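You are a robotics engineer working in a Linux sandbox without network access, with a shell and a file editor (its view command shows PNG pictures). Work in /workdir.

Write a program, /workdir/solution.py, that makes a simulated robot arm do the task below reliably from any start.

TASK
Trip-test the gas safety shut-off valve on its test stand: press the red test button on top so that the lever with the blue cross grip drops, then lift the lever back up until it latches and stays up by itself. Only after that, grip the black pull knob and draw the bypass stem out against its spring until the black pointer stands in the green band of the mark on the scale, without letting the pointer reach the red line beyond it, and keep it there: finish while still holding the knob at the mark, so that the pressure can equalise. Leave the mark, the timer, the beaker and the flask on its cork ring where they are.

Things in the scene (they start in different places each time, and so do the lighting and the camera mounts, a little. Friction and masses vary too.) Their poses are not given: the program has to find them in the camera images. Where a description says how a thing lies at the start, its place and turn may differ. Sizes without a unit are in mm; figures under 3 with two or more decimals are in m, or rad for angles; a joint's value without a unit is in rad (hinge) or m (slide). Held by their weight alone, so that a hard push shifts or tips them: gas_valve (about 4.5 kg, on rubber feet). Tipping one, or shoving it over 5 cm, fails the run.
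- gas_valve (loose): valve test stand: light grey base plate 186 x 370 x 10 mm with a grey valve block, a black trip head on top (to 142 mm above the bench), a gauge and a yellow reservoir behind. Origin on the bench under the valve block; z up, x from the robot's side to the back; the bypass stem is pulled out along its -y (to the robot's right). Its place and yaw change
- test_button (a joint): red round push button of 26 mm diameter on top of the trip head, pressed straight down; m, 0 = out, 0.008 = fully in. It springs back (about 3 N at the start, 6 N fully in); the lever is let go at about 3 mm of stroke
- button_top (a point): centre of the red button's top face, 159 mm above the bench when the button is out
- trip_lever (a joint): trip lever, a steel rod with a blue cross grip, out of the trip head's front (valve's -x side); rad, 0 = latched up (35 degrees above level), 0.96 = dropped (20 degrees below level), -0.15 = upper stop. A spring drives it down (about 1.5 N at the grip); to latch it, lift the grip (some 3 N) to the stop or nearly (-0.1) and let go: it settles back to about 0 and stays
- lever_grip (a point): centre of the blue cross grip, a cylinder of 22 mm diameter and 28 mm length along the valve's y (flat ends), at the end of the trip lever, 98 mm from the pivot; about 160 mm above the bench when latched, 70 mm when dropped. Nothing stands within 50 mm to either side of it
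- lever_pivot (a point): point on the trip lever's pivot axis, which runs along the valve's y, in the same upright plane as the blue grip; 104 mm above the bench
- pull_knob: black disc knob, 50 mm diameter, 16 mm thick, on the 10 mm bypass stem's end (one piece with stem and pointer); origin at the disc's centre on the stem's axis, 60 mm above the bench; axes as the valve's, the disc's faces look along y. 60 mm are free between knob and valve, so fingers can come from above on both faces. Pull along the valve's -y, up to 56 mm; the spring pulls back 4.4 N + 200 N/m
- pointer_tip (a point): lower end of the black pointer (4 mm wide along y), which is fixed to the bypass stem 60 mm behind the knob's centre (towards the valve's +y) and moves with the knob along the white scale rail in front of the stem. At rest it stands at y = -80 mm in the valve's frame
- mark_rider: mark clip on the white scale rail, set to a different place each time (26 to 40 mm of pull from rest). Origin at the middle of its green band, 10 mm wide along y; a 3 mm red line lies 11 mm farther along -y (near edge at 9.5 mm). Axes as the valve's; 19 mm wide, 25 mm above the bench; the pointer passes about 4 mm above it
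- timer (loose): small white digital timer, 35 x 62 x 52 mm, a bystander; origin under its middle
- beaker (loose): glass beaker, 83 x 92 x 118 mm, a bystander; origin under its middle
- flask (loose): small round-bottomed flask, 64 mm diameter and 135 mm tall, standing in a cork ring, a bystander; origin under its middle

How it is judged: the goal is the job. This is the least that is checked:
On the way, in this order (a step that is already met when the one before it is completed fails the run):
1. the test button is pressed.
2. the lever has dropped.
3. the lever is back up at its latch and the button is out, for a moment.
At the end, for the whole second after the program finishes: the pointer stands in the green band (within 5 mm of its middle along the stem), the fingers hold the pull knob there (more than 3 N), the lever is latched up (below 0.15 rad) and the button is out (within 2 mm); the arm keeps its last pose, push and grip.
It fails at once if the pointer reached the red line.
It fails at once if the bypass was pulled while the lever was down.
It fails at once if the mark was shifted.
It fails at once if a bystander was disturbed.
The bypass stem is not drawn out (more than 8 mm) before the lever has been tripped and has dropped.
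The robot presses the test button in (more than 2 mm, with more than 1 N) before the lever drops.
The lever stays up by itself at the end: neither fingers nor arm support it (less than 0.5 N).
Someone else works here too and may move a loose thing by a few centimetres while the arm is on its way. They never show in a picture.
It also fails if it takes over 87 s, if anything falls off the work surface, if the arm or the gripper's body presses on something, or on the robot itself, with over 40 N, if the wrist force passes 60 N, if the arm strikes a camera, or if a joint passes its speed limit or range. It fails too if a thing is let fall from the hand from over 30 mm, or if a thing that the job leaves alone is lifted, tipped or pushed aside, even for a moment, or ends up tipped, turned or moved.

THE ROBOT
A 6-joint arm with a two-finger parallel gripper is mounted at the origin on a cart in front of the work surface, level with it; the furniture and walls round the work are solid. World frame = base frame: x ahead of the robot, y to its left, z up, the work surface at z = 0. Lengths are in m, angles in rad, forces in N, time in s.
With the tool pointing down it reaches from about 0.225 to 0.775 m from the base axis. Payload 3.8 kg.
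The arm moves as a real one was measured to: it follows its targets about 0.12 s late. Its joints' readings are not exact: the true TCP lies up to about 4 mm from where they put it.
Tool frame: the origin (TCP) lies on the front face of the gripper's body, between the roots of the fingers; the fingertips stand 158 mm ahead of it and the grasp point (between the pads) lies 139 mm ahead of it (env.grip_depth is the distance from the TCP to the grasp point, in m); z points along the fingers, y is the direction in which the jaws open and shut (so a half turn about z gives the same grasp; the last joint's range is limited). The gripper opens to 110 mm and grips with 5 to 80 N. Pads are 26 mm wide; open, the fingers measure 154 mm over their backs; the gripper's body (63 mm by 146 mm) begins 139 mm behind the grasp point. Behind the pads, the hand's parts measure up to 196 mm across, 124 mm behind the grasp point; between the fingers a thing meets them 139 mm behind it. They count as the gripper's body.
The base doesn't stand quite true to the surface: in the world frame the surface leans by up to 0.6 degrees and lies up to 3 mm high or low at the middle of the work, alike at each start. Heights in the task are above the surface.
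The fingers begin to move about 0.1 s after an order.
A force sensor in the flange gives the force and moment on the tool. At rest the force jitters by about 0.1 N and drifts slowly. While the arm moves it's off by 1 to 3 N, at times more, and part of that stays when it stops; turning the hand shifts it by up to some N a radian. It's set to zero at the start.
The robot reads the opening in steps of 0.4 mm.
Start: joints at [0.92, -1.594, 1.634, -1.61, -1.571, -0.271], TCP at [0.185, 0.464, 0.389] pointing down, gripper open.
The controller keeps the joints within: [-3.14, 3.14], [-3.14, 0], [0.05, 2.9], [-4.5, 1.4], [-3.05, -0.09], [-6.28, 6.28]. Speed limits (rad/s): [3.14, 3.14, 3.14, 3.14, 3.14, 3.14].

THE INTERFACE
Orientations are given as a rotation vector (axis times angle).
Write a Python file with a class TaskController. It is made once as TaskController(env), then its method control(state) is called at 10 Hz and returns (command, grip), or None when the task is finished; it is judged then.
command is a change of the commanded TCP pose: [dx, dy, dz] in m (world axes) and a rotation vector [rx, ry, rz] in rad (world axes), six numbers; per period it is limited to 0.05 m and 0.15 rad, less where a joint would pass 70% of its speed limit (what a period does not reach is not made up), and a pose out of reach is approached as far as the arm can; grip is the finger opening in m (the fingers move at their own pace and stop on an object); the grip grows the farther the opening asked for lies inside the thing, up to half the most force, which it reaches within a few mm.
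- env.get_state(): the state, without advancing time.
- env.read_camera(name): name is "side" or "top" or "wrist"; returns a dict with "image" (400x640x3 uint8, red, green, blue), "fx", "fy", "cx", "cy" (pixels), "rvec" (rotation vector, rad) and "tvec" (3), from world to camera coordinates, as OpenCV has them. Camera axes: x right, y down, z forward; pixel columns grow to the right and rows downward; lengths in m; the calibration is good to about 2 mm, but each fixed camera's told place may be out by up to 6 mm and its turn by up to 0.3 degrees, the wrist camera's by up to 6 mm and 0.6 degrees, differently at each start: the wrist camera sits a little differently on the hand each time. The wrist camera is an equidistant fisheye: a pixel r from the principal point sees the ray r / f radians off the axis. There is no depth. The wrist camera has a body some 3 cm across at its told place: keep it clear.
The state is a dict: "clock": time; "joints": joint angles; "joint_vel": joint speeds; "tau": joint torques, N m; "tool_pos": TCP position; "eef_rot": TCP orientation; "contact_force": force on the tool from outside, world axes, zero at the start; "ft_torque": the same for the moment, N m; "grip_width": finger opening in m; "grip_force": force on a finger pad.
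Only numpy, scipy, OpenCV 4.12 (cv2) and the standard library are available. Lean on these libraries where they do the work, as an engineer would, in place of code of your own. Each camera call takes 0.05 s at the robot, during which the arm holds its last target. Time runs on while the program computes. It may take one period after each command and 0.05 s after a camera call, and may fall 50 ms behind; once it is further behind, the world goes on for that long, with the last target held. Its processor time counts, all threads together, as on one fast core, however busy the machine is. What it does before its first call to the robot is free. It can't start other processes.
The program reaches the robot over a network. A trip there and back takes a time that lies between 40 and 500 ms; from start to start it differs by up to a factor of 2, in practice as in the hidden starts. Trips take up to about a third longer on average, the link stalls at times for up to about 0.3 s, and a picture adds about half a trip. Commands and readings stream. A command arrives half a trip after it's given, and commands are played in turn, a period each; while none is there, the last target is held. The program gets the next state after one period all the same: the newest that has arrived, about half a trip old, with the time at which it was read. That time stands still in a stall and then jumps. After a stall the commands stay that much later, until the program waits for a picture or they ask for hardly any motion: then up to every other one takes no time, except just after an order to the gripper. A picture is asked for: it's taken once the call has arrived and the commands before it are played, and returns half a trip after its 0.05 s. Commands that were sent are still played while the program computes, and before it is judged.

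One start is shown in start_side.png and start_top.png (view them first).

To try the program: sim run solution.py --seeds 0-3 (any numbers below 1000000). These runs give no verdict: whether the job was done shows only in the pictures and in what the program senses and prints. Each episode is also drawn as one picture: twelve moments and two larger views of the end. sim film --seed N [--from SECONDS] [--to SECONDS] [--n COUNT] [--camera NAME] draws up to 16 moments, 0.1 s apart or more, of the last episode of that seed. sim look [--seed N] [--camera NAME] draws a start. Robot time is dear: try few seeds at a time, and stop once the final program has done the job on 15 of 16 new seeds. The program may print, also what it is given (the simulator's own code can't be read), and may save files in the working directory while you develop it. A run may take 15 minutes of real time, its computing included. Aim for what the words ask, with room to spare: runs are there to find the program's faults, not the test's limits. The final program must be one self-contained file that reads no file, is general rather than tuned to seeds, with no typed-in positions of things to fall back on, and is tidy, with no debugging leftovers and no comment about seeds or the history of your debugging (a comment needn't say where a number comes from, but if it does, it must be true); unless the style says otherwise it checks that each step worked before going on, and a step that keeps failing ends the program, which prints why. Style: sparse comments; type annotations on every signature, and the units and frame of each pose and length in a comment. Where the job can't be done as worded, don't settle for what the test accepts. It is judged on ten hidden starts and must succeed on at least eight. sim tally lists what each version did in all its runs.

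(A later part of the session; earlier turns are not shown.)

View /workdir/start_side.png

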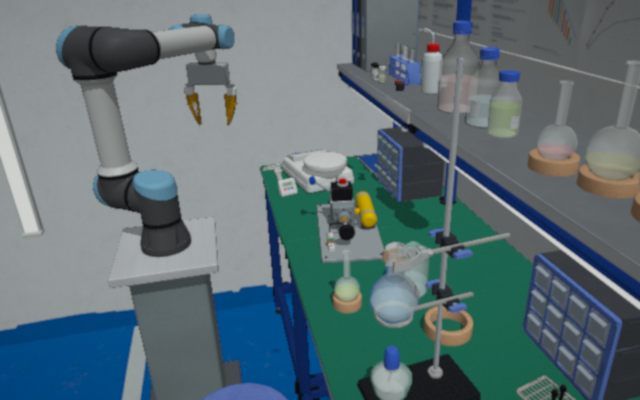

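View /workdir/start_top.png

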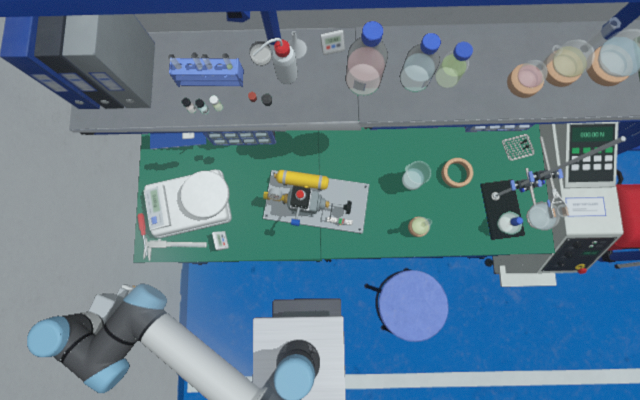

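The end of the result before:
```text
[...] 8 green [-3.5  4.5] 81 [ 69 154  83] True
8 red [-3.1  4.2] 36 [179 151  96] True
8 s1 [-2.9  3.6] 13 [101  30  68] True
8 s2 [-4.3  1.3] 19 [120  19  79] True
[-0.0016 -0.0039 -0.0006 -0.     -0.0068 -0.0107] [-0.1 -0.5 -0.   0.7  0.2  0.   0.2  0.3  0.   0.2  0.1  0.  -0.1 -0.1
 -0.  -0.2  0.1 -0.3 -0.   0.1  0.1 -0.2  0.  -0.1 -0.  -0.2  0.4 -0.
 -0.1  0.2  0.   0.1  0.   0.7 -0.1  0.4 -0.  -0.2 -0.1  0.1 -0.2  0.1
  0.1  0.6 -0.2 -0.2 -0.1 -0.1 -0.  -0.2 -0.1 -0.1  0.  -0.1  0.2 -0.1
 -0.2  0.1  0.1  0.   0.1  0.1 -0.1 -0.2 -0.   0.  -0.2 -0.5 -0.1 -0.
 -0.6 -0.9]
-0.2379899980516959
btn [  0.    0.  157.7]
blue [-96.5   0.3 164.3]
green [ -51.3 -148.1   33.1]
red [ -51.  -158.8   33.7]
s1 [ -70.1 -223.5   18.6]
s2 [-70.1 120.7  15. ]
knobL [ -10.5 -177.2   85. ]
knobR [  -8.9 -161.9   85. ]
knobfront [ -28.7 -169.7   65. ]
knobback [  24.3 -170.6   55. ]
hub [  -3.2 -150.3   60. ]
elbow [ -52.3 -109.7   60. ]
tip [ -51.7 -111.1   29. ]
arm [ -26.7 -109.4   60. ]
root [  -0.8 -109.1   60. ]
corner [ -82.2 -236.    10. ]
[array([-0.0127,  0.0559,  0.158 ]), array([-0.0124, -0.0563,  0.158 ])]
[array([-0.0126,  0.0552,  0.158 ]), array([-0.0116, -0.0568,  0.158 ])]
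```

```bash
cd /workdir; cat >> ba.py <<'E'
print('arm', V(tri([ray(cor(d[3]),(140+(380+.5)/4-.5,70+(337+.5)/4-.5),1),ray(c,z(942,308),1)])), V(tri([ray(cor(d[3]),(140+(387+.5)/4-.5,70+(490+.5)/4-.5),1),ray(c,z(946,675),1)])))
p=pickle.load(open(sorted(glob.glob('data/p_*'))[0],'rb'))
# shelf lines in (x,z)
def line(c,us,f=False):
    o,a=ray(c,us[0],f); o,b=ray(c,us[1],f); n=np.cross(a,b); return n,n@o
L=[line(p['top'],[(200,124),(560,127)]),line(p['side'],[(345,77),(635,254)]),line(p['side'],[(335,64),(635,232)])]
for k in (1,2):
  for y in (-.2,0,.2):
    A=np.array([L[0][0],L[k][0],[0,1,0]]); print(np.linalg.solve(A,[L[0][1],L[k][1],y]))
t=np.array([s['clock'] for s,_ in l]); F=np.array([s['contact_force'] for s,_ in l]); X=np.array([s['tool_pos'] for s,_ in l]); C=np.array([q for _,q in l])
for i in range(35,130): print(t[i],F[i].round(1),(X[i]*1000).round(1),(C[i]*1000).round(1),l[i][0]['grip_width'])
E
python3 ba.py | tail -102
```

```text
arm [-63.1 -14.1 424.4] [-63.1 -14.1 424.4]
[ 0.7061667  -0.2         0.38231887]
[0.70842585 0.         0.37775314]
[0.71068501 0.2        0.37318741]
[ 0.69141777 -0.2         0.41934598]
[0.6937761  0.         0.41453128]
[0.69613442 0.2        0.40971657]
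4.075 [-7.4 -6.   0.5] [544.   24.5 418.7] [559.    6.  419.9] 0.109863
4.1417 [-8.  -6.8 -0.6] [548.2  19.3 419. ] [559.8   5.  420. ] 0.109863
4.2833 [-7.7 -6.1 -0.5] [554.9  11.  419.5] [559.8   5.  420. ] 0.109863
4.375 [-8.1 -5.8 -0.3] [557.7   7.5 419.8] [559.8   5.  420. ] 0.109863
4.4833 [-7.9 -5.8 -0.3] [559.4   5.5 419.9] [559.8   5.  420. ] 0.109863
4.575 [-8.  -5.9 -0.2] [559.7   5.1 419.9] [559.8   5.  420. ] 0.109863
4.675 [-8.1 -5.7 -0.4] [559.8   5.  420. ] [559.8   5.  420. ] 0.109863
5.1417 [-8.1 -5.8 -0.2] [559.8   5.  420. ] [564.7   6.  415.6] 0.109863
5.2417 [-8.3 -5.9 -0.1] [559.8   5.  420. ] [576.8   8.6 404.4] 0.109863
5.3 [-8.3 -5.9  0.1] [560.3   5.1 419.6] [592.6  12.  390. ] 0.109863
5.4333 [-8.9 -6.2  0.5] [567.4   6.6 413.5] [608.4  15.4 375.6] 0.109863
5.5417 [-8.5 -6.1  1. ] [580.4   9.3 401.7] [620.6  18.  364.4] 0.109863
5.6333 [-9.2 -5.6  0.2] [594.2  12.2 389. ] [625.4  19.  360. ] 0.109863
5.725 [-7.  -6.8  0.7] [607.1  15.  376.9] [625.4  19.  360. ] 0.109863
5.825 [-7.2 -6.4 -0.8] [617.6  17.3 366.9] [625.4  19.  360. ] 0.109863
5.9333 [-6.8 -5.6 -0.5] [623.5  18.6 361.5] [625.4  19.  360. ] 0.109863
6.0417 [-7.7 -6.1 -0.1] [625.1  18.9 360.1] [625.4  19.  360. ] 0.109863
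6.1417 [-8.1 -5.8 -0.1] [625.4  19.  360. ] [625.4  19.  360. ] 0.109863
6.575 [-8.1 -5.9 -0.4] [625.4  19.  360. ] [625.4  19.  360. ] 0.109863
6.6667 [-8.1 -6.1 -0.3] [625.4  19.  360. ] [625.4  19.  360. ] 0.109863
6.7833 [-8.2 -5.6 -0. ] [625.4  19.  360. ] [625.4  19.  360. ] 0.109863
6.875 [-8.2 -6.1 -0.3] [625.4  19.  360. ] [625.4  19.  360. ] 0.09020700000000001
6.95 [-8.1 -5.7  0. ] [625.4  19.  360. ] [625.4  19.  360. ] 0.061074
7.0833 [-7.6 -5.9 -0.5] [625.4  19.  360. ] [625.4  19.  360. ] 0.009828
7.1667 [-8.  -5.8 -0.1] [625.4  19.  360. ] [625.4  19.  360. ] 0.001755
7.2833 [-7.8 -5.7 -0. ] [625.4  19.  360. ] [625.4  19.  360. ] 0.000351
7.3833 [-7.8 -6.2 -0.2] [625.4  19.  360. ] [625.4  19.  360. ] 0.000351
7.4833 [-7.9 -5.7 -0.3] [625.4  19.  360. ] [625.4  19.  360. ] 0.000351
7.5667 [-8.  -5.9 -0. ] [625.4  19.  360. ] [625.4  19.  360. ] 0.000351
7.675 [-8.1 -5.8 -0.1] [625.4  19.  360. ] [625.4  19.  360. ] 0.000351
7.7833 [-7.9 -5.8 -0.7] [625.4  19.  360. ] [625.4  19.  360. ] 0.000351
7.8833 [-8.1 -6.4 -0.1] [625.4  19.  360. ] [625.4  19.  360. ] 0.000351
7.9833 [-7.8 -5.9 -0.5] [625.4  19.  360. ] [625.4  19.  360. ] 0.000351
8.3833 [-8.1 -5.5 -0.2] [625.4  19.  360. ] [619.5  20.5 360. ] 0.000351
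8.5 [-7.7 -5.6 -0.3] [625.4  19.  360. ] [604.3  24.5 360. ] 0.000351
8.625 [-7.1 -6.7 -0.5] [625.   19.1 360. ] [583.5  29.8 360. ] 0.000351
8.7333 [-5.3 -6.3  0.3] [619.7  20.4 359.9] [560.8  35.7 360. ] 0.020358
8.825 [-6.6 -6.1 -1.5] [608.3  23.4 359.9] [540.   41.1 360. ] 0.051246
8.9417 [-8.3 -6.9 -0.5] [586.4  29.1 360.1] [524.8  45.  360. ] 0.059319000000000004
9.0417 [-8.2 -6.4  0.7] [564.8  34.7 360.2] [518.9  46.5 360. ] 0.060021000000000005
9.125 [-8.2 -5.8  0.8] [547.5  39.2 360.3] [518.9  46.5 360. ] 0.060021000000000005
9.2417 [-9.  -5.5 -0.5] [528.9  44.  360.3] [518.9  46.5 360. ] 0.060021000000000005
9.3417 [-8.1 -5.5 -0.3] [521.2  46.  360.3] [518.9  46.5 360. ] 0.060021000000000005
9.4167 [-7.9 -6.  -0.4] [519.5  46.4 360.2] [518.9  46.5 360. ] 0.060021000000000005
9.5417 [-7.6 -6.1 -0.6] [519.   46.5 360.1] [518.9  46.5 360. ] 0.060021000000000005
9.9667 [-7.9 -6.4 -0.7] [518.9  46.5 360. ] [519.6  42.3 360. ] 0.060021000000000005
10.075 [-8.  -6.3  0. ] [518.9  46.5 360. ] [521.3  30.9 360. ] 0.060021000000000005
10.175 [-7.6 -5.5 -0.3] [519.   46.1 360. ] [523.9  14.  360. ] 0.060021000000000005
10.2583 [-8.8 -4.6 -0.6] [519.4  43.4 360. ] [527.   -6.5 360. ] 0.060021000000000005
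10.3833 [-8.4 -4.8 -0.6] [521.3  31.7 360.1] [530.4 -28.7 360. ] 0.060021000000000005
10.4833 [-7.4 -5.2  0.1] [523.7  16.1 360.1] [533.9 -51.  360. ] 0.060021000000000005
10.55 [-7.4 -5.4  0.5] [525.7   3.4 360. ] [537.  -71.5 360. ] 0.060021000000000005
10.6833 [-7.1 -5.9  1.3] [530.2 -25.1 360. ] [539.6 -88.4 360. ] 0.060021000000000005
10.7833 [-9.1 -7.1  0. ] [533.5 -47.  360. ] [541.3 -99.8 360. ] 0.060021000000000005
10.8667 [-8.7 -7.1 -0.3] [536.1 -64.2 360. ] [ 542. -104.  360.] 0.060021000000000005
10.9833 [-7.4 -6.9 -0.2] [539.1 -84.6 360. ] [ 542. -104.  360.] 0.060021000000000005
11.0833 [-7.8 -7.5 -1. ] [540.9 -96.6 360. ] [ 542. -104.  360.] 0.060021000000000005
11.1833 [-8.1 -6.3 -0.7] [ 541.7 -102.4  359.9] [ 542. -104.  360.] 0.060021000000000005
11.2667 [-8.2 -5.9 -0.3] [ 541.9 -103.7  359.9] [ 542. -104.  360.] 0.060021000000000005
11.35 [-8.3 -5.8 -0.4] [ 542. -104.  360.] [ 542. -104.  360.] 0.060021000000000005
11.775 [-7.9 -5.7 -0.3] [ 542. -104.  360.] [ 545.6 -105.   354.1] 0.060021000000000005
11.9083 [-8.5 -6.  -0.1] [ 542. -104.  360.] [ 554.5 -107.3  339.3] 0.060021000000000005
12.0167 [-8.3 -6.4 -0.2] [ 543.3 -104.3  358.2] [ 566.2 -110.3  320. ] 0.060021000000000005
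12.125 [-7.8 -6.4  1. ] [ 548.3 -105.7  350.1] [ 577.8 -113.3  300.7] 0.060021000000000005
12.2167 [-9.  -6.   1.9] [ 554.3 -107.2  340. ] [ 586.8 -115.6  285.9] 0.060021000000000005
12.2917 [-8.4 -5.5  0.3] [ 561.3 -109.   328.9] [ 590.4 -116.5  280. ] 0.060021000000000005
12.375 [-8.1 -5.7 -1. ] [ 570.4 -111.4  313.6] [ 590.4 -116.5  280. ] 0.060021000000000005
12.5083 [-7.5 -4.8 -2. ] [ 583.1 -114.7  291.9] [ 590.4 -116.5  280. ] 0.060021000000000005
12.5917 [-7.7 -5.5 -0.8] [ 587.5 -115.8  284.4] [ 590.4 -116.5  280. ] 0.060021000000000005
12.7083 [-7.7 -6.1 -0.2] [ 589.9 -116.4  280.4] [ 590.4 -116.5  280. ] 0.060021000000000005
12.825 [-7.7 -5.7 -0. ] [ 590.3 -116.5  280. ] [ 590.4 -116.5  280. ] 0.060021000000000005
13.275 [-7.8 -5.9 -0.2] [ 590.4 -116.5  280. ] [ 590.4 -116.5  287.4] 0.060021000000000005
13.3833 [-7.7 -5.7 -0.1] [ 590.4 -116.5  280. ] [ 590.4 -116.5  305.9] 0.060021000000000005
13.4583 [-8.  -5.7 -0.7] [ 590.3 -116.5  280.1] [ 590.4 -116.5  330. ] 0.060021000000000005
13.5833 [-7.8 -6.  -2.2] [ 590.3 -116.5  286. ] [ 590.4 -116.5  354.1] 0.060021000000000005
13.6667 [-7.6 -5.8 -1.7] [ 590.4 -116.6  297.6] [ 590.4 -116.5  372.6] 0.060021000000000005
13.7833 [-8.1 -6.1  0.2] [ 590.6 -116.7  322.3] [ 590.4 -116.5  380. ] 0.060021000000000005
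13.875 [-8.7 -5.6  0.2] [ 590.7 -116.7  343.9] [ 590.3 -116.3  380. ] 0.060021000000000005
13.95 [-9.4 -6.   1.3] [ 590.7 -116.7  359.6] [ 590.  -115.5  380. ] 0.060021000000000005
14.075 [-7.6 -5.7  1.8] [ 590.5 -116.6  375.9] [ 589.5 -114.3  380. ] 0.060021000000000005
14.1833 [-7.8 -6.   0.2] [ 590.3 -116.3  379.5] [ 588.9 -112.6  380. ] 0.060021000000000005
14.275 [-7.8 -6.3 -0.3] [ 590.1 -115.8  379.9] [ 588.1 -110.6  380. ] 0.060021000000000005
14.35 [-7.7 -6.1 -0.3] [ 589.8 -115.   380. ] [ 587.2 -108.2  380. ] 0.060021000000000005
14.4833 [-7.9 -5.7 -0. ] [ 589.1 -113.1  380. ] [ 586.1 -105.5  380. ] 0.060021000000000005
14.575 [-7.7 -5.9  0.1] [ 588.4 -111.4  380. ] [ 585.  -102.5  380. ] 0.060021000000000005
14.6833 [-7.9 -5.  -0.3] [ 587.5 -108.9  380. ] [583.7 -99.2 380. ] 0.060021000000000005
14.7833 [-7.6 -4.8  0.5] [ 586.5 -106.3  380. ] [582.4 -95.7 380. ] 0.060021000000000005
14.8833 [-7.8 -5.4 -0.9] [ 585.3 -103.4  380. ] [581.  -92.1 380. ] 0.060021000000000005
14.9833 [-8.  -4.  -0.6] [ 584.1 -100.2  380. ] [579.5 -88.3 380. ] 0.060021000000000005
15.0833 [-7.8 -3.   0.1] [582.8 -96.9 380. ] [578.  -84.4 380. ] 0.060021000000000005
15.1667 [-7.8 -2.8 -0. ] [581.7 -93.9 380. ] [576.5 -80.4 380. ] 0.060021000000000005
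15.2417 [-6.1 -2.5 -0.6] [580.6 -91.1 380. ] [574.9 -76.4 380. ] 0.060021000000000005
15.35 [-6.3 -3.4 -0.7] [579. -87. 380.] [573.4 -72.4 380. ] 0.060021000000000005
15.4833 [-6.8 -2.1  0.6] [577.  -81.7 380. ] [571.9 -68.4 380. ] 0.060021000000000005
15.5833 [-5.5 -2.6 -0.1] [575.5 -77.7 380. ] [570.4 -64.5 380. ] 0.060021000000000005
```

```bash
cd /workdir; cat >> ba.py <<'E'
print('----')
c=cor(d[7]); w=lambda x,y:(140+(x+.5)/4-.5,70+(y+.5)/4-.5)
print('arm', V(tri([ray(cor(d[3]),w(380,337),1),ray(c,z(942,310),1)])), V(tri([ray(cor(d[3]),w(387,490),1),ray(c,z(946,675),1)])))
print('tip', V(tri([ray(cor(d[3]),w(405,332),1),ray(c,z(900,303),1)])))
print('tank', V(tri([ray(cor(d[3]),w(785,722),1),ray(cor(d[8]),(416,129),1)])), V(onz(d[0],(296,161),.05)))
print('gauge', V(tri([ray(cor(d[3]),w(1105,465),1),ray(cor(d[8]),(357,53),1)])))
E
python3 ba.py | tail -4
```

```text
arm [ -51.6 -110.5   64.6] [  -5.  -110.3   67.6]
tip [ -51.4 -111.2   30. ]
tank [88.8 13.2 11.7] [82.1  5.6 50. ]
gauge [  6.9 134.5 -20.5]
```

```bash
cd /workdir; cat > solution.py <<'E'
"""Trip-test the gas valve, latch its lever again, and hold the bypass stem at the mark.

Lengths are in m, angles in rad, forces in N. Frames: world (the robot's base),
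valve (origin on the bench under the block, x to the back, stem pulled along -y)
and tool (origin at the TCP, z along the fingers, y along the jaws' travel).
"""
from __future__ import annotations

from collections.abc import Callable, Generator
from dataclasses import dataclass, replace
from typing import Any

import cv2
import numpy as np
from scipy.optimize import least_squares
from scipy.spatial.transform import Rotation

Command = tuple[np.ndarray, float]  # world TCP step (m, rad) and finger opening (m)
Steps = Generator[Command, None, Any]

PERIOD = 0.1  # s
TRIES = 3
X, Y, Z = np.eye(3)

# The test stand: valve frame, m.
BUTTON_TOP = np.array([0.0, 0.030, 0.159])
BUTTON_BODY = np.array([0.0, 0.030, 0.1545])  # middle of its red part
PIVOT = np.array([-0.016, 0.030, 0.104])
RESERVOIR = np.array([0.072, 0.030, 0.055])
FRONT_SCREWS = np.array([[-0.070, -0.1935, 0.0115], [-0.070, 0.1505, 0.0115]])
KNOB = np.array([0.0, -0.140, 0.060])  # at rest
POINTER_ARM = np.array([-0.034, -0.080, 0.060])  # middle of its level part, at rest
MARK_ZERO = np.array([-0.0512, -0.080, 0.025])  # where a mark of no pull would lie
RED_LINE_OFFSET = 0.011  # beyond the middle of the green band
MARK_RANGE = (0.026, 0.040)  # of pull
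LEVER_LENGTH = 0.098
GRIP_LENGTH = 0.028
KNOB_THICKNESS = 0.016
KNOB_HOLD_RADIUS = 0.0150  # the fingertips stay this far from the stem, clear of the hub

# Lever angles, rad: 0 is latched, positive is down.
LEVER_LEVEL = np.radians(35)
LEVER_DROPPED = 0.96
LEVER_LATCHES = -0.10
LEVER_STOP = -0.15

# The hand: tool frame, m.
FINGER_LENGTH = 0.158
PAD_HALF_WIDTH = 0.013
LEAN = np.radians(20)  # the wrist leans towards the robot, away from the shelf over the bench

# Fingertip places for looking at the whole stand: valve frame, m.
VIEW_BY_BUTTON = np.array([0.0, -0.025, 0.200])
VIEW_BY_KNOB = np.array([0.0, -0.140, 0.125])


class StepFailed(Exception):
    """A step of the job cannot be done; the message says why."""


def grip_centre(lever: float) -> np.ndarray:
    """Centre of the blue grip (valve frame, m) at a lever angle (rad)."""
    rise = LEVER_LEVEL - lever
    return PIVOT + LEVER_LENGTH * np.array([-np.cos(rise), 0.0, np.sin(rise)])


@dataclass(frozen=True)
class Valve:
    origin: np.ndarray  # world, m
    turn: Rotation  # valve to world
    lever: float  # rad
    mark: float  # pull from rest to the middle of the green band, m

    def world(self, points: np.ndarray) -> np.ndarray:
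        """Valve frame to world, m."""
        return self.origin + self.turn.apply(points)

    def local(self, points: np.ndarray) -> np.ndarray:
        """World to valve frame, m."""
        return self.turn.inv().apply(points - self.origin)

    def hand(self) -> Rotation:
        """Tool to world, with the jaws along the valve's y and the camera on the robot's side."""
        return self.turn * Rotation.from_euler("xy", [np.pi, -LEAN])

    def landmarks(self) -> np.ndarray:
        """Button, grip, green band, red line and the two front screws: world, m."""
        band = MARK_ZERO - self.mark * Y
        return self.world(np.vstack(
            [BUTTON_BODY, grip_centre(self.lever), band, band - RED_LINE_OFFSET * Y, FRONT_SCREWS]))


class Picture:
    """A camera image with its geometry. Points are in the world frame (m), pixels (column, row)."""

    def __init__(self, shot: dict[str, Any], fisheye: bool, mount_error: np.ndarray) -> None:
        """mount_error: the true camera pose in the told camera frame, shift (m) and turn (rad)."""
        self.rgb = shot["image"]
        self.hsv = cv2.cvtColor(self.rgb, cv2.COLOR_RGB2HSV)
        self.lens = cv2.fisheye if fisheye else cv2
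        self.matrix = np.array(
            [[shot["fx"], 0, shot["cx"]], [0, shot["fy"], shot["cy"]], [0, 0, 1]], dtype=float)
        told = Rotation.from_rotvec(shot["rvec"]).inv()
        self.place = told.apply(mount_error[:3] - shot["tvec"])
        self.turn = told * Rotation.from_rotvec(mount_error[3:])

    def project(self, points: np.ndarray) -> np.ndarray:
        seen = self.turn.inv().apply(np.atleast_2d(points) - self.place)
        pixels, _ = self.lens.projectPoints(
            np.ascontiguousarray(seen[:, None]), np.zeros(3), np.zeros(3), self.matrix, np.zeros(4))
        return pixels.reshape(-1, 2)

    def at_height(self, pixel: np.ndarray, height: float) -> np.ndarray:
        """The point on a pixel's ray at a world height (m)."""
        flat = self.lens.undistortPoints(pixel.reshape(1, 1, 2), self.matrix, np.zeros(4))
        ray = self.turn.apply(np.append(flat, 1.0))
        return self.place + ray * (height - self.place[2]) / ray[2]

    def mask(self, colour: str) -> np.ndarray:
        hue, saturation, value = cv2.split(self.hsv)
        if colour == "screw":
            dip = cv2.morphologyEx(value, cv2.MORPH_BLACKHAT, np.ones((11, 11), np.uint8))
            return dip > 0.6 * value
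        first, last, least_saturation = {
            "red": (170, 9, 115), "thin red": (168, 9, 75), "blue": (100, 122, 125),
            "green": (50, 88, 75), "yellow": (15, 35, 110)}[colour]
        in_hue = (hue.astype(int) - first) % 180 <= (last - first) % 180
        return in_hue & (saturation > least_saturation) & (value > 35)

    def blobs(self, colour: str, near: np.ndarray, area: tuple[float, float]) -> np.ndarray:
        """Centres (pixels) of patches that have this area (m^2) if as far off as the point near."""
        _, _, stats, centres = cv2.connectedComponentsWithStats(self.mask(colour).astype(np.uint8))
        pixel_size = np.linalg.norm(near - self.place) / self.matrix[0, 0]
        areas = stats[1:, cv2.CC_STAT_AREA] * pixel_size ** 2
        return centres[1:][(areas > area[0]) & (areas < area[1])]

    def blob_near(self, colour: str, point: np.ndarray, area: tuple[float, float],
                  reach: float) -> np.ndarray | None:
        """Centre (pixel) of the patch nearest to a point, if one lies within reach (m) of it."""
        centres = self.blobs(colour, point, area)
        misses = np.linalg.norm(centres - self.project(point), axis=1)
        misses *= np.linalg.norm(point - self.place) / self.matrix[0, 0]
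        return centres[misses.argmin()] if len(centres) and misses.min() < reach else None


# Colour, area as seen (m^2) and search radius (m) of each of Valve.landmarks().
BUTTON_LOOK = ("red", (2.5e-4, 12e-4), 0.010)
GRIP_LOOK = ("blue", (2.5e-4, 14e-4), 0.015)
BAND_LOOK = ("green", (0.7e-4, 4e-4), 0.022)
LINE_LOOK = ("thin red", (0.2e-4, 1.6e-4), 0.022)
SCREW_LOOK = ("screw", (0.06e-4, 0.8e-4), 0.014)
LOOKS = (BUTTON_LOOK, GRIP_LOOK, BAND_LOOK, LINE_LOOK, SCREW_LOOK, SCREW_LOOK)


def fingertip_corner(picture: Picture, guess: np.ndarray, inward: int) -> np.ndarray:
    """Pixel of a brown fingertip's inner corner; inward is +1 if the gap lies to its right."""
    size, zoom = 45, 4
    patch = cv2.getRectSubPix(picture.rgb, (size, size), tuple(guess)).astype(np.float32)
    patch = cv2.resize(patch, None, fx=zoom, fy=zoom, interpolation=cv2.INTER_CUBIC)
    brown = (patch[..., 0] > patch[..., 2] + 12) & (patch[..., 0] > patch[..., 1])
    count, labels, stats, _ = cv2.connectedComponentsWithStats(brown.astype(np.uint8))
    if count < 2:
        raise StepFailed("the wrist camera does not show the fingertips")
    rows, columns = np.nonzero(labels == 1 + stats[1:, cv2.CC_STAT_AREA].argmax())
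    tip_row = rows.min()
    tip_column = inward * (inward * columns[rows < tip_row + 6 * zoom]).max()
    return guess + (np.array([tip_column, tip_row]) + 0.5) / zoom - size / 2


def calibrate_wrist(shot: dict[str, Any], state: dict[str, Any]) -> np.ndarray:
    """The wrist camera's mount error (see Picture), from where it sees the open fingertips."""
    half_gap = state["grip_width"] / 2
    corners = state["tool_pos"] + Rotation.from_rotvec(state["eef_rot"]).apply(
        [[-PAD_HALF_WIDTH, side * half_gap, FINGER_LENGTH] for side in (1, -1)])
    picture = Picture(shot, True, np.zeros(6))
    seen = np.array([fingertip_corner(picture, guess, inward)
                     for guess, inward in zip(picture.project(corners), (1, -1))])
    spread = np.repeat([0.003, 0.006], 3)

    def misfit(error: np.ndarray) -> np.ndarray:
        pixels = Picture(shot, True, error * spread).project(corners)
        return np.r_[(pixels - seen).ravel() / 0.4, error]

    fit = least_squares(misfit, np.zeros(6))
    if np.abs(fit.x).max() > 4:
        raise StepFailed("the fingertips are not where the wrist camera should see them")
    return fit.x * spread


def rough_valves(picture: Picture, lever: float, height: float) -> list[Valve]:
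    """Valve poses that fit a red and a blue patch, best first; height of the bench: world, m."""
    grip = grip_centre(lever)
    middle = picture.at_height(picture.matrix[:2, 2].copy(), height + BUTTON_BODY[2])
    any_size = (1e-4, 20e-4)
    buttons = [picture.at_height(pixel, height + BUTTON_BODY[2])
               for pixel in picture.blobs("red", middle, any_size)]
    grips = [picture.at_height(pixel, height + grip[2])
             for pixel in picture.blobs("blue", middle, any_size)]
    found = []
    for button in buttons:
        for blue in grips:
            dx, dy, _ = button - blue
            miss = abs(np.hypot(dx, dy) - (BUTTON_BODY[0] - grip[0]))
            if miss < 0.015 and dx > 0:
                turn = Rotation.from_euler("z", np.arctan2(dy, dx))
                valve = Valve(button - turn.apply(BUTTON_BODY), turn, lever, np.mean(MARK_RANGE))
                found.append((miss, valve))
    return [valve for _, valve in sorted(found, key=lambda pair: pair[0])]


def valve_from_above(picture: Picture) -> Valve | None:
    """The rough pose of the latched valve in the top camera's picture."""
    yellow = picture.mask("yellow").astype(np.float32)
    for valve in rough_valves(picture, 0.0, 0.0):
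        pixel = picture.project(valve.world(RESERVOIR))[0]
        if cv2.getRectSubPix(yellow, (11, 11), tuple(pixel)).mean() > 0.3:
            return valve
    return None


def fit_valve(picture: Picture, rough: Valve) -> tuple[float, Valve] | None:
    """Refine a rough pose on the landmarks in a wrist picture; gives the fit's cost as well."""
    pixels = [picture.blob_near(colour, point, area, reach)
              for point, (colour, area, reach) in zip(rough.landmarks(), LOOKS)]
    if any(pixel is None for pixel in pixels[:4]):
        return None
    shown = [i for i, pixel in enumerate(pixels) if pixel is not None]
    seen = np.array([pixels[i] for i in shown])
    spread = np.array([0.02, 0.02, 0.004, 0.005, 0.005, 0.2, 0.5, 0.01])

    def adjusted(change: np.ndarray) -> Valve:
        step = change * spread
        return Valve(rough.origin + step[:3], Rotation.from_rotvec(step[3:6]) * rough.turn,
                     rough.lever + step[6], rough.mark + step[7])

    def misfit(change: np.ndarray) -> np.ndarray:
        return np.r_[(picture.project(adjusted(change).landmarks()[shown]) - seen).ravel() / 0.5,
                     change]

    fit = least_squares(misfit, np.zeros(len(spread)), loss="soft_l1", ftol=1e-4)
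    if np.abs(fit.fun[:8]).max() > 6:
        return None
    return fit.cost + 10 * (len(LOOKS) - len(shown)), adjusted(fit.x)


def valve_from_wrist(picture: Picture, height: float) -> Valve | None:
    """The valve's pose and state in a wrist picture; expected height of the bench: world, m."""
    fits = [fit_valve(picture, rough) for lever in (0.0, LEVER_DROPPED)
            for rough in rough_valves(picture, lever, height)[:2]]
    fits = [fit for fit in fits if fit is not None]
    return min(fits, key=lambda fit: fit[0])[1] if fits else None


def read_pull(picture: Picture, valve: Valve, expected: float) -> float | None:
    """How far the pointer stands from its rest (m), searched for round the expected pull (m)."""
    step = 0.00025
    pulls = expected + np.arange(-0.014, 0.014, step)
    along = np.linspace(-0.010, 0.010, 11)
    grid = POINTER_ARM - pulls[None, :, None] * Y + along[:, None, None] * X
    pixels = picture.project(valve.world(grid.reshape(-1, 3))).reshape(len(along), -1, 2)
    strip = cv2.remap(cv2.cvtColor(picture.rgb, cv2.COLOR_RGB2GRAY).astype(np.float32),
                      pixels.astype(np.float32), None, cv2.INTER_LINEAR)
    profile = cv2.blur(strip.mean(axis=0)[None], (9, 1))[0]
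    darkest = int(profile.argmin())
    flank = round(0.005 / step)
    if not flank <= darkest < len(pulls) - flank:
        return None
    window = slice(darkest - flank, darkest + flank + 1)
    background = min(profile[window][0], profile[window][-1])
    if profile[darkest] > 0.7 * background:
        return None
    weights = np.clip((background + profile[darkest]) / 2 - profile[window], 0, None)
    return float(np.average(pulls[window], weights=weights))


def read_mark(picture: Picture, valve: Valve) -> float | None:
    """The pull (m) at the band's middle, from the red line, which the pointer never hides."""
    colour, area, _ = LINE_LOOK
    line = valve.world(MARK_ZERO - (valve.mark + RED_LINE_OFFSET) * Y)
    pixel = picture.blob_near(colour, line, area, 0.007)
    if pixel is None:
        return None
    return MARK_ZERO[1] - valve.local(picture.at_height(pixel, line[2]))[1] - RED_LINE_OFFSET


class TaskController:
    def __init__(self, env: Any) -> None:
        self.env = env
        self.state = env.get_state()
        self.target = np.array(self.state["tool_pos"])  # commanded TCP: world, m
        self.target_turn = Rotation.from_rotvec(self.state["eef_rot"])  # tool to world
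        self.opening = float(self.state["grip_width"])  # commanded, m
        self.mount_error = np.zeros(6)
        self.valve: Valve
        self.steps = self.job()

    def control(self, state: dict[str, Any]) -> Command | None:
        self.state = state
        try:
            return next(self.steps, None)
        except StepFailed as reason:
            print(f"Stopped: {reason}.")
            return None

    # The job

    def job(self) -> Steps:
        self.mount_error = calibrate_wrist(self.env.read_camera("wrist"), self.state)
        self.find_valve()
        yield from self.trip()
        yield from self.latch()
        yield from self.take_knob()
        yield from self.draw_to_mark()

    def find_valve(self) -> None:
        for _ in range(TRIES):
            valve = valve_from_above(Picture(self.env.read_camera("top"), False, np.zeros(6)))
            if valve is not None:
                self.valve = valve
                return
        raise StepFailed("the top camera does not show the valve")

    def trip(self) -> Steps:
        self.opening = 0.0
        yield from self.survey(VIEW_BY_BUTTON)
        for stroke in (0.0055, 0.0065, 0.0075):
            pressed = yield from self.press_button(stroke)
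            yield from self.survey(VIEW_BY_BUTTON)
            if self.valve.lever > LEVER_DROPPED - 0.2:
                return
            print("The lever stayed up." if pressed else "The button was not felt.")
        raise StepFailed("the lever does not drop")

    def press_button(self, stroke: float) -> Steps:
        """Feel for the button and press it in by stroke (m); gives whether it was felt."""
        # Leaning, the shut fingers touch with the corner of their tips on the robot's side.
        corner = np.array([-PAD_HALF_WIDTH, 0.0, FINGER_LENGTH])
        touch = self.tcp_for(BUTTON_TOP - 0.003 * X, corner)
        yield from self.move(touch + 0.025 * Z)
        yield from self.move(touch + 0.007 * Z)
        rest = yield from self.resting_force()
        felt = yield from self.creep(lambda way: touch + (0.007 - way) * Z, 0.014,
                                     lambda: (self.state["contact_force"] - rest)[2] > 2.0)
        if felt is not None:
            yield from self.move(np.append(touch[:2], felt[2] - stroke), speed=0.02)
            yield from self.settle()
        yield from self.move(touch + 0.030 * Z)
        return felt is not None

    def latch(self) -> Steps:
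        for _ in range(TRIES):
            held = yield from self.take_grip()
            if held:
                yield from self.lift_lever()
            yield from self.set_opening(0.060)
            yield from self.rise_to(VIEW_BY_BUTTON[2])
            if held:
                yield from self.move_tips(np.append(VIEW_BY_KNOB[:2], VIEW_BY_BUTTON[2]))
                yield from self.survey(VIEW_BY_KNOB)
                if self.valve.lever < 0.15:
                    return
                print("The lever did not latch.")
                yield from self.rise_to(VIEW_BY_BUTTON[2])
            self.opening = 0.0
            yield from self.survey(VIEW_BY_BUTTON)
        raise StepFailed("the lever does not latch")

    def take_grip(self) -> Steps:
        """Pinch the blue grip by its flat ends; gives whether it is held."""
        grip = grip_centre(LEVER_DROPPED)
        pads = self.env.grip_depth * Z
        self.opening = 0.070
        above = self.tcp_for(grip, pads + 0.045 * Z)
        yield from self.move(np.append(above[:2], self.target[2] - 0.020))
        yield from self.move(above)
        picture = yield from self.look()
        expected = self.valve.world(grip)
        colour, area, _ = GRIP_LOOK
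        pixel = picture.blob_near(colour, expected, area, 0.007)
        if pixel is None:
            print("The grip is not where it was.")
            return False
        shift = picture.at_height(pixel, expected[2]) - expected
        self.valve = replace(self.valve, origin=self.valve.origin + shift)
        yield from self.move(self.tcp_for(grip, pads), speed=0.08)
        return (yield from self.pinch(GRIP_LENGTH, 10.0))

    def lift_lever(self) -> Steps:
        """Carry the grip round its arc to the upper stop, letting it swivel between the pads."""
        pads = self.env.grip_depth * Z
        slow_from = 0.0
        yield from self.follow(
            lambda share: (self.tcp_for(grip_centre(LEVER_DROPPED * (1 - share)), pads),
                           self.target_turn), 3.0)
        rest = yield from self.resting_force()
        rise = LEVER_LEVEL - LEVER_STOP
        upward = self.valve.turn.apply([np.sin(rise), 0.0, np.cos(rise)])
        yield from self.creep(
            lambda way: self.tcp_for(grip_centre(slow_from - way / LEVER_LENGTH), pads),
            (slow_from - LEVER_STOP) * LEVER_LENGTH + 0.005,
            lambda: (rest - self.state["contact_force"]) @ upward > 5.0)
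        yield from self.move(self.tcp_for(grip_centre(LEVER_LATCHES / 2), pads), speed=0.04)
        yield from self.settle()

    def take_knob(self) -> Steps:
        tips = (FINGER_LENGTH + KNOB_HOLD_RADIUS) * Z
        for _ in range(TRIES):
            yield from self.move(self.tcp_for(KNOB, tips + 0.025 * Z))
            self.opening = 0.046
            picture = yield from self.look()
            pull = read_pull(picture, self.valve, 0.0)
            if pull is not None and abs(pull) < 0.005 and read_mark(picture, self.valve) is not None:
                self.valve = replace(self.valve, origin=self.valve.world(-pull * Y))
                yield from self.move(self.tcp_for(KNOB, tips), speed=0.06)
                if (yield from self.pinch(KNOB_THICKNESS, 22.0)):
                    return
                yield from self.set_opening(0.046)
            print("The knob is not where it was.")
            yield from self.rise_to(VIEW_BY_KNOB[2])
            self.opening = 0.060
            yield from self.survey(VIEW_BY_KNOB)
        raise StepFailed("the knob cannot be gripped")

    def draw_to_mark(self) -> Steps:
        """Pull in shrinking steps, reading the pointer against the mark after each."""
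        outward = self.valve.turn.apply(-Y)
        start = self.target.copy()
        unread = 0
        for _ in range(8):
            picture = yield from self.look()
            drawn = (self.target - start) @ outward
            pull, mark = read_pull(picture, self.valve, drawn), read_mark(picture, self.valve)
            if not self.holds(KNOB_THICKNESS):
                raise StepFailed("the knob slipped from the fingers")
            if pull is None or mark is None:
                unread += 1
                if unread == TRIES:
                    raise StepFailed("the pointer cannot be read against the mark")
                continue
            short = mark - pull
            if abs(short) < 0.001:
                print(f"Done: the pointer is held {abs(short) * 1000:.1f} mm from the band's middle.")
                return
            step = short - 0.004 if short > 0.010 else short
            yield from self.move(self.target + step * outward, speed=0.025)
        raise StepFailed("the pointer does not settle in the green band")

    # Seeing

    def look(self) -> Steps:
        """Gives a wrist picture, taken at rest."""
        yield from self.wait(4)
        return Picture(self.env.read_camera("wrist"), True, self.mount_error)

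    def survey(self, view: np.ndarray) -> Steps:
        """Measure the valve with the fingertips at view (valve frame, m), following it if moved."""
        for _ in range(TRIES + 2):
            yield from self.move_tips(view)
            picture = yield from self.look()
            valve = valve_from_wrist(picture, self.valve.origin[2])
            if valve is None:
                view = view + np.array([-0.015, 0.0, 0.025])
                continue
            moved = np.linalg.norm(valve.world(view) - self.valve.world(view))
            self.valve = valve
            if moved < 0.010:
                return
        raise StepFailed("the wrist camera gives no steady view of the valve")

    # Moving

    def tcp_for(self, point: np.ndarray, tool_point: np.ndarray) -> np.ndarray:
        """The TCP (world, m) that puts tool_point (tool frame, m) on point (valve frame, m)."""
        return self.valve.world(point) - self.valve.hand().apply(tool_point)

    def step_to(self, place: np.ndarray, turn: Rotation) -> Command:
        """The command for a TCP place (world, m) and turn (tool to world)."""
        change = np.r_[place - self.target, (turn * self.target_turn.inv()).as_rotvec()]
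        self.target, self.target_turn = place, turn
        return change, self.opening

    def wait(self, periods: int) -> Steps:
        for _ in range(periods):
            yield np.zeros(6), self.opening

    def follow(self, path: Callable[[float], tuple[np.ndarray, Rotation]], seconds: float) -> Steps:
        """Ease along a path from 0 to 1 of TCP places (world, m) and turns (tool to world)."""
        for share in np.linspace(0, 1, int(np.ceil(seconds / PERIOD)) + 1)[1:]:
            yield self.step_to(*path(share * share * (3 - 2 * share)))

    def move(self, place: np.ndarray, speed: float = 0.25) -> Steps:
        """Go straight to a TCP place (world, m) at up to speed (m/s), squaring up to the valve."""
        start, start_turn = self.target, self.target_turn
        swing = (self.valve.hand() * start_turn.inv()).as_rotvec()
        seconds = 1.5 * max(np.linalg.norm(place - start) / speed, np.linalg.norm(swing) / 0.9, 0.3)
        yield from self.follow(
            lambda share: (start + share * (place - start),
                           Rotation.from_rotvec(share * swing) * start_turn), seconds)

    def move_tips(self, point: np.ndarray) -> Steps:
        """Bring the fingertips to a point (valve frame, m)."""
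        yield from self.move(self.tcp_for(point, FINGER_LENGTH * Z))

    def rise_to(self, height: float) -> Steps:
        """Draw the hand back along the fingers until their tips are at height (valve frame, m)."""
        along = self.target_turn.apply(Z)
        tips = self.valve.local(self.target + FINGER_LENGTH * along)
        yield from self.move(self.target + along * max(height - tips[2], 0.0) / along[2])

    def settle(self) -> Steps:
        """Wait until the readings, which come late, show the arm at its target."""
        for _ in range(20):
            yield from self.wait(1)
            if np.linalg.norm(self.state["tool_pos"] - self.target) < 0.0004:
                return

    def resting_force(self) -> Steps:
        """Gives the mean force reading (world, N) once the arm has come to rest."""
        yield from self.settle()
        readings = []
        for _ in range(3):
            yield from self.wait(1)
            readings.append(self.state["contact_force"])
        return np.mean(readings, axis=0)

    def creep(self, path: Callable[[float], np.ndarray], length: float,
              touching: Callable[[], bool]) -> Steps:
        """Feel along a path of TCP places (world, m) for up to length (m).

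        Gives the TCP at the touch, or None. The target never runs more than a few mm
        ahead of the readings, so a slow link cannot make the arm overshoot.
        """
        way, free = 0.0, self.state["tool_pos"]
        for _ in range(80):
            reading = self.state["tool_pos"]
            if touching():
                return (free + reading) / 2
            free = reading
            lead = np.linalg.norm(self.target - reading)
            if way >= length and lead < 0.0005:
                break
            if lead < 0.003:
                way = min(way + 0.0007, length)
            yield self.step_to(path(way), self.target_turn)
        return None

    # Gripping

    def set_opening(self, opening: float) -> Steps:
        """Move the free fingers to an opening (m) and wait for them."""
        self.opening = opening
        for _ in range(25):
            yield from self.wait(1)
            if abs(self.state["grip_width"] - opening) < 0.002:
                return
        raise StepFailed("the fingers do not follow")

    def holds(self, width: float) -> bool:
        """Whether the fingers press on something of about this width (m)."""
        return self.state["grip_force"] > 4.0 and abs(self.state["grip_width"] - width) < 0.004

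    def pinch(self, width: float, force: float) -> Steps:
        """Close gently on a thing of this width (m) up to force (N); gives whether it is held."""
        yield from self.settle()
        yield from self.set_opening(width + 0.004)
        self.opening = width
        while self.opening > width - 0.006:
            yield from self.wait(7)
            if self.state["grip_force"] >= force:
                break
            self.opening -= 0.0006
        return self.holds(width)
E
cat > devtail.py <<'E'

import pickle, time
_TC=TaskController
class _Env:
    def __init__(s,e): s.e=e; s.grip_depth=e.grip_depth; s.shots=[]
    def get_state(s): return s.e.get_state()
    def read_camera(s,n):
        c=s.e.read_camera(n); s.shots.append((n,c,s.e.get_state(),getattr(s.o,'valve',None) and tuple(s.o.valve.__dict__.values()),s.o.where())); return c
class TaskController(_TC):
    def __init__(s,env):
        e=_Env(env); e.o=s; s.log=[]; s.lastv=None
        super().__init__(e)
    def where(s):
        g=s.steps; n=[]
        while g is not None: n.append(g.__name__); g=g.gi_yieldfrom if not g.gi_running else None
        return '/'.join(n[1:])
    def control(s,st):
        try: r=super().control(st)
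        except Exception:
            import traceback; print(traceback.format_exc()); r=None
        v=getattr(s,'valve',None)
        if v is not s.lastv:
            s.lastv=v; print('t=%.1f'%st['clock'],(v.origin*1000).round(1),np.degrees(v.turn.as_rotvec()).round(2),'lev %.3f mark %.1f'%(v.lever,v.mark*1000),s.where())
        s.log.append((st,s.target.copy(),s.opening,s.where(),v and (v.origin,v.turn.as_rotvec())))
        if r is None:
            print('mount',(s.mount_error*1000).round(1))
            pickle.dump((s.env.shots,s.log,s.mount_error),open('data/r_%d_%d.pkl'%(time.time()*1000,abs(s.mount_error[0])*1e6),'wb'))
        return r
E
cat > off.py <<'E'
from solution import *
import pickle,glob,time
d,l=pickle.load(open(sorted(glob.glob('data/s_*'))[0],'rb'))
e=calibrate_wrist(d[1],l[0][0]); print(e)
def show(v): print(v and ((v.origin*1000).round(1),np.degrees(v.turn.as_rotvec()).round(2),round(v.lever,3),round(v.mark*1000,1)))
show(valve_from_above(Picture(d[0],False,np.zeros(6))))
for c in d[2:]:
    t=time.time();p=Picture(c,True,e); v=valve_from_wrist(p,0); show(v); print(time.time()-t, v and (read_pull(p,v,0),read_mark(p,v)))
for f in glob.glob('data/p_*'):
    q=pickle.load(open(f,'rb')); print(calibrate_wrist(q['wrist'],q['st'])); show(valve_from_above(Picture(q['top'],False,np.zeros(6))))
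E
python3 off.py
```

```text
[ 4.93923506e-05 -4.38309728e-03  2.33745458e-03  4.07750043e-03
  1.76580291e-04  6.56815633e-03]
(array([619.5,  -9.4,   0. ]), array([  0.  ,   0.  , -13.86]), 0.0, np.float64(33.0))
(array([609.7,  -8.6,   3.4]), array([ -0.43,   0.  , -13.37]), np.float64(0.004), np.float64(38.1))
0.06235098838806152 (0.00019408964427244398, np.float64(0.03810718330102453))
(array([610.4,  -8.6,   3.9]), array([ -0.6 ,  -0.07, -13.49]), np.float64(-0.016), np.float64(38.1))
0.09940052032470703 (-5.299641793825732e-05, np.float64(0.038034930960487684))
(array([610.2,  -8.6,   4.3]), array([ -0.65,  -0.61, -13.41]), np.float64(-0.05), np.float64(37.9))
0.11084866523742676 (-0.00022326277710387767, np.float64(0.03790940574083709))
(array([609.7,  -7.9,   2.4]), array([ -0.5 ,  -0.04, -13.3 ]), np.float64(-0.012), np.float64(38.2))
0.05491042137145996 (None, np.float64(0.03846160244816266))
None
0.06810712814331055 None
(array([610.3,  -8.1,   0.9]), array([ -0.04,  -0.2 , -13.42]), np.float64(-0.027), np.float64(37.0))
0.06432676315307617 (-0.0008614161471077702, np.float64(0.03704468600158328))
(array([611. ,  -5.6,   2.9]), array([  0.02,   0.08, -13.49]), np.float64(-0.022), np.float64(38.1))
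0.1044456958770752 (8.873686870226118e-05, np.float64(0.0380783181126583))
[-6.89362816e-06 -4.30138520e-03  2.71111333e-03  4.01374921e-03
  1.43527902e-04  7.76558585e-03]
(array([619.5,  -9.4,   0. ]), array([  0.  ,   0.  , -13.86]), 0.0, np.float64(33.0))
[ 0.00416397 -0.00359395  0.0034351   0.00338688  0.00393198  0.00340045]
(array([615.8,  63.4,   0. ]), array([ 0.  ,  0.  , 13.27]), 0.0, np.float64(33.0))
```

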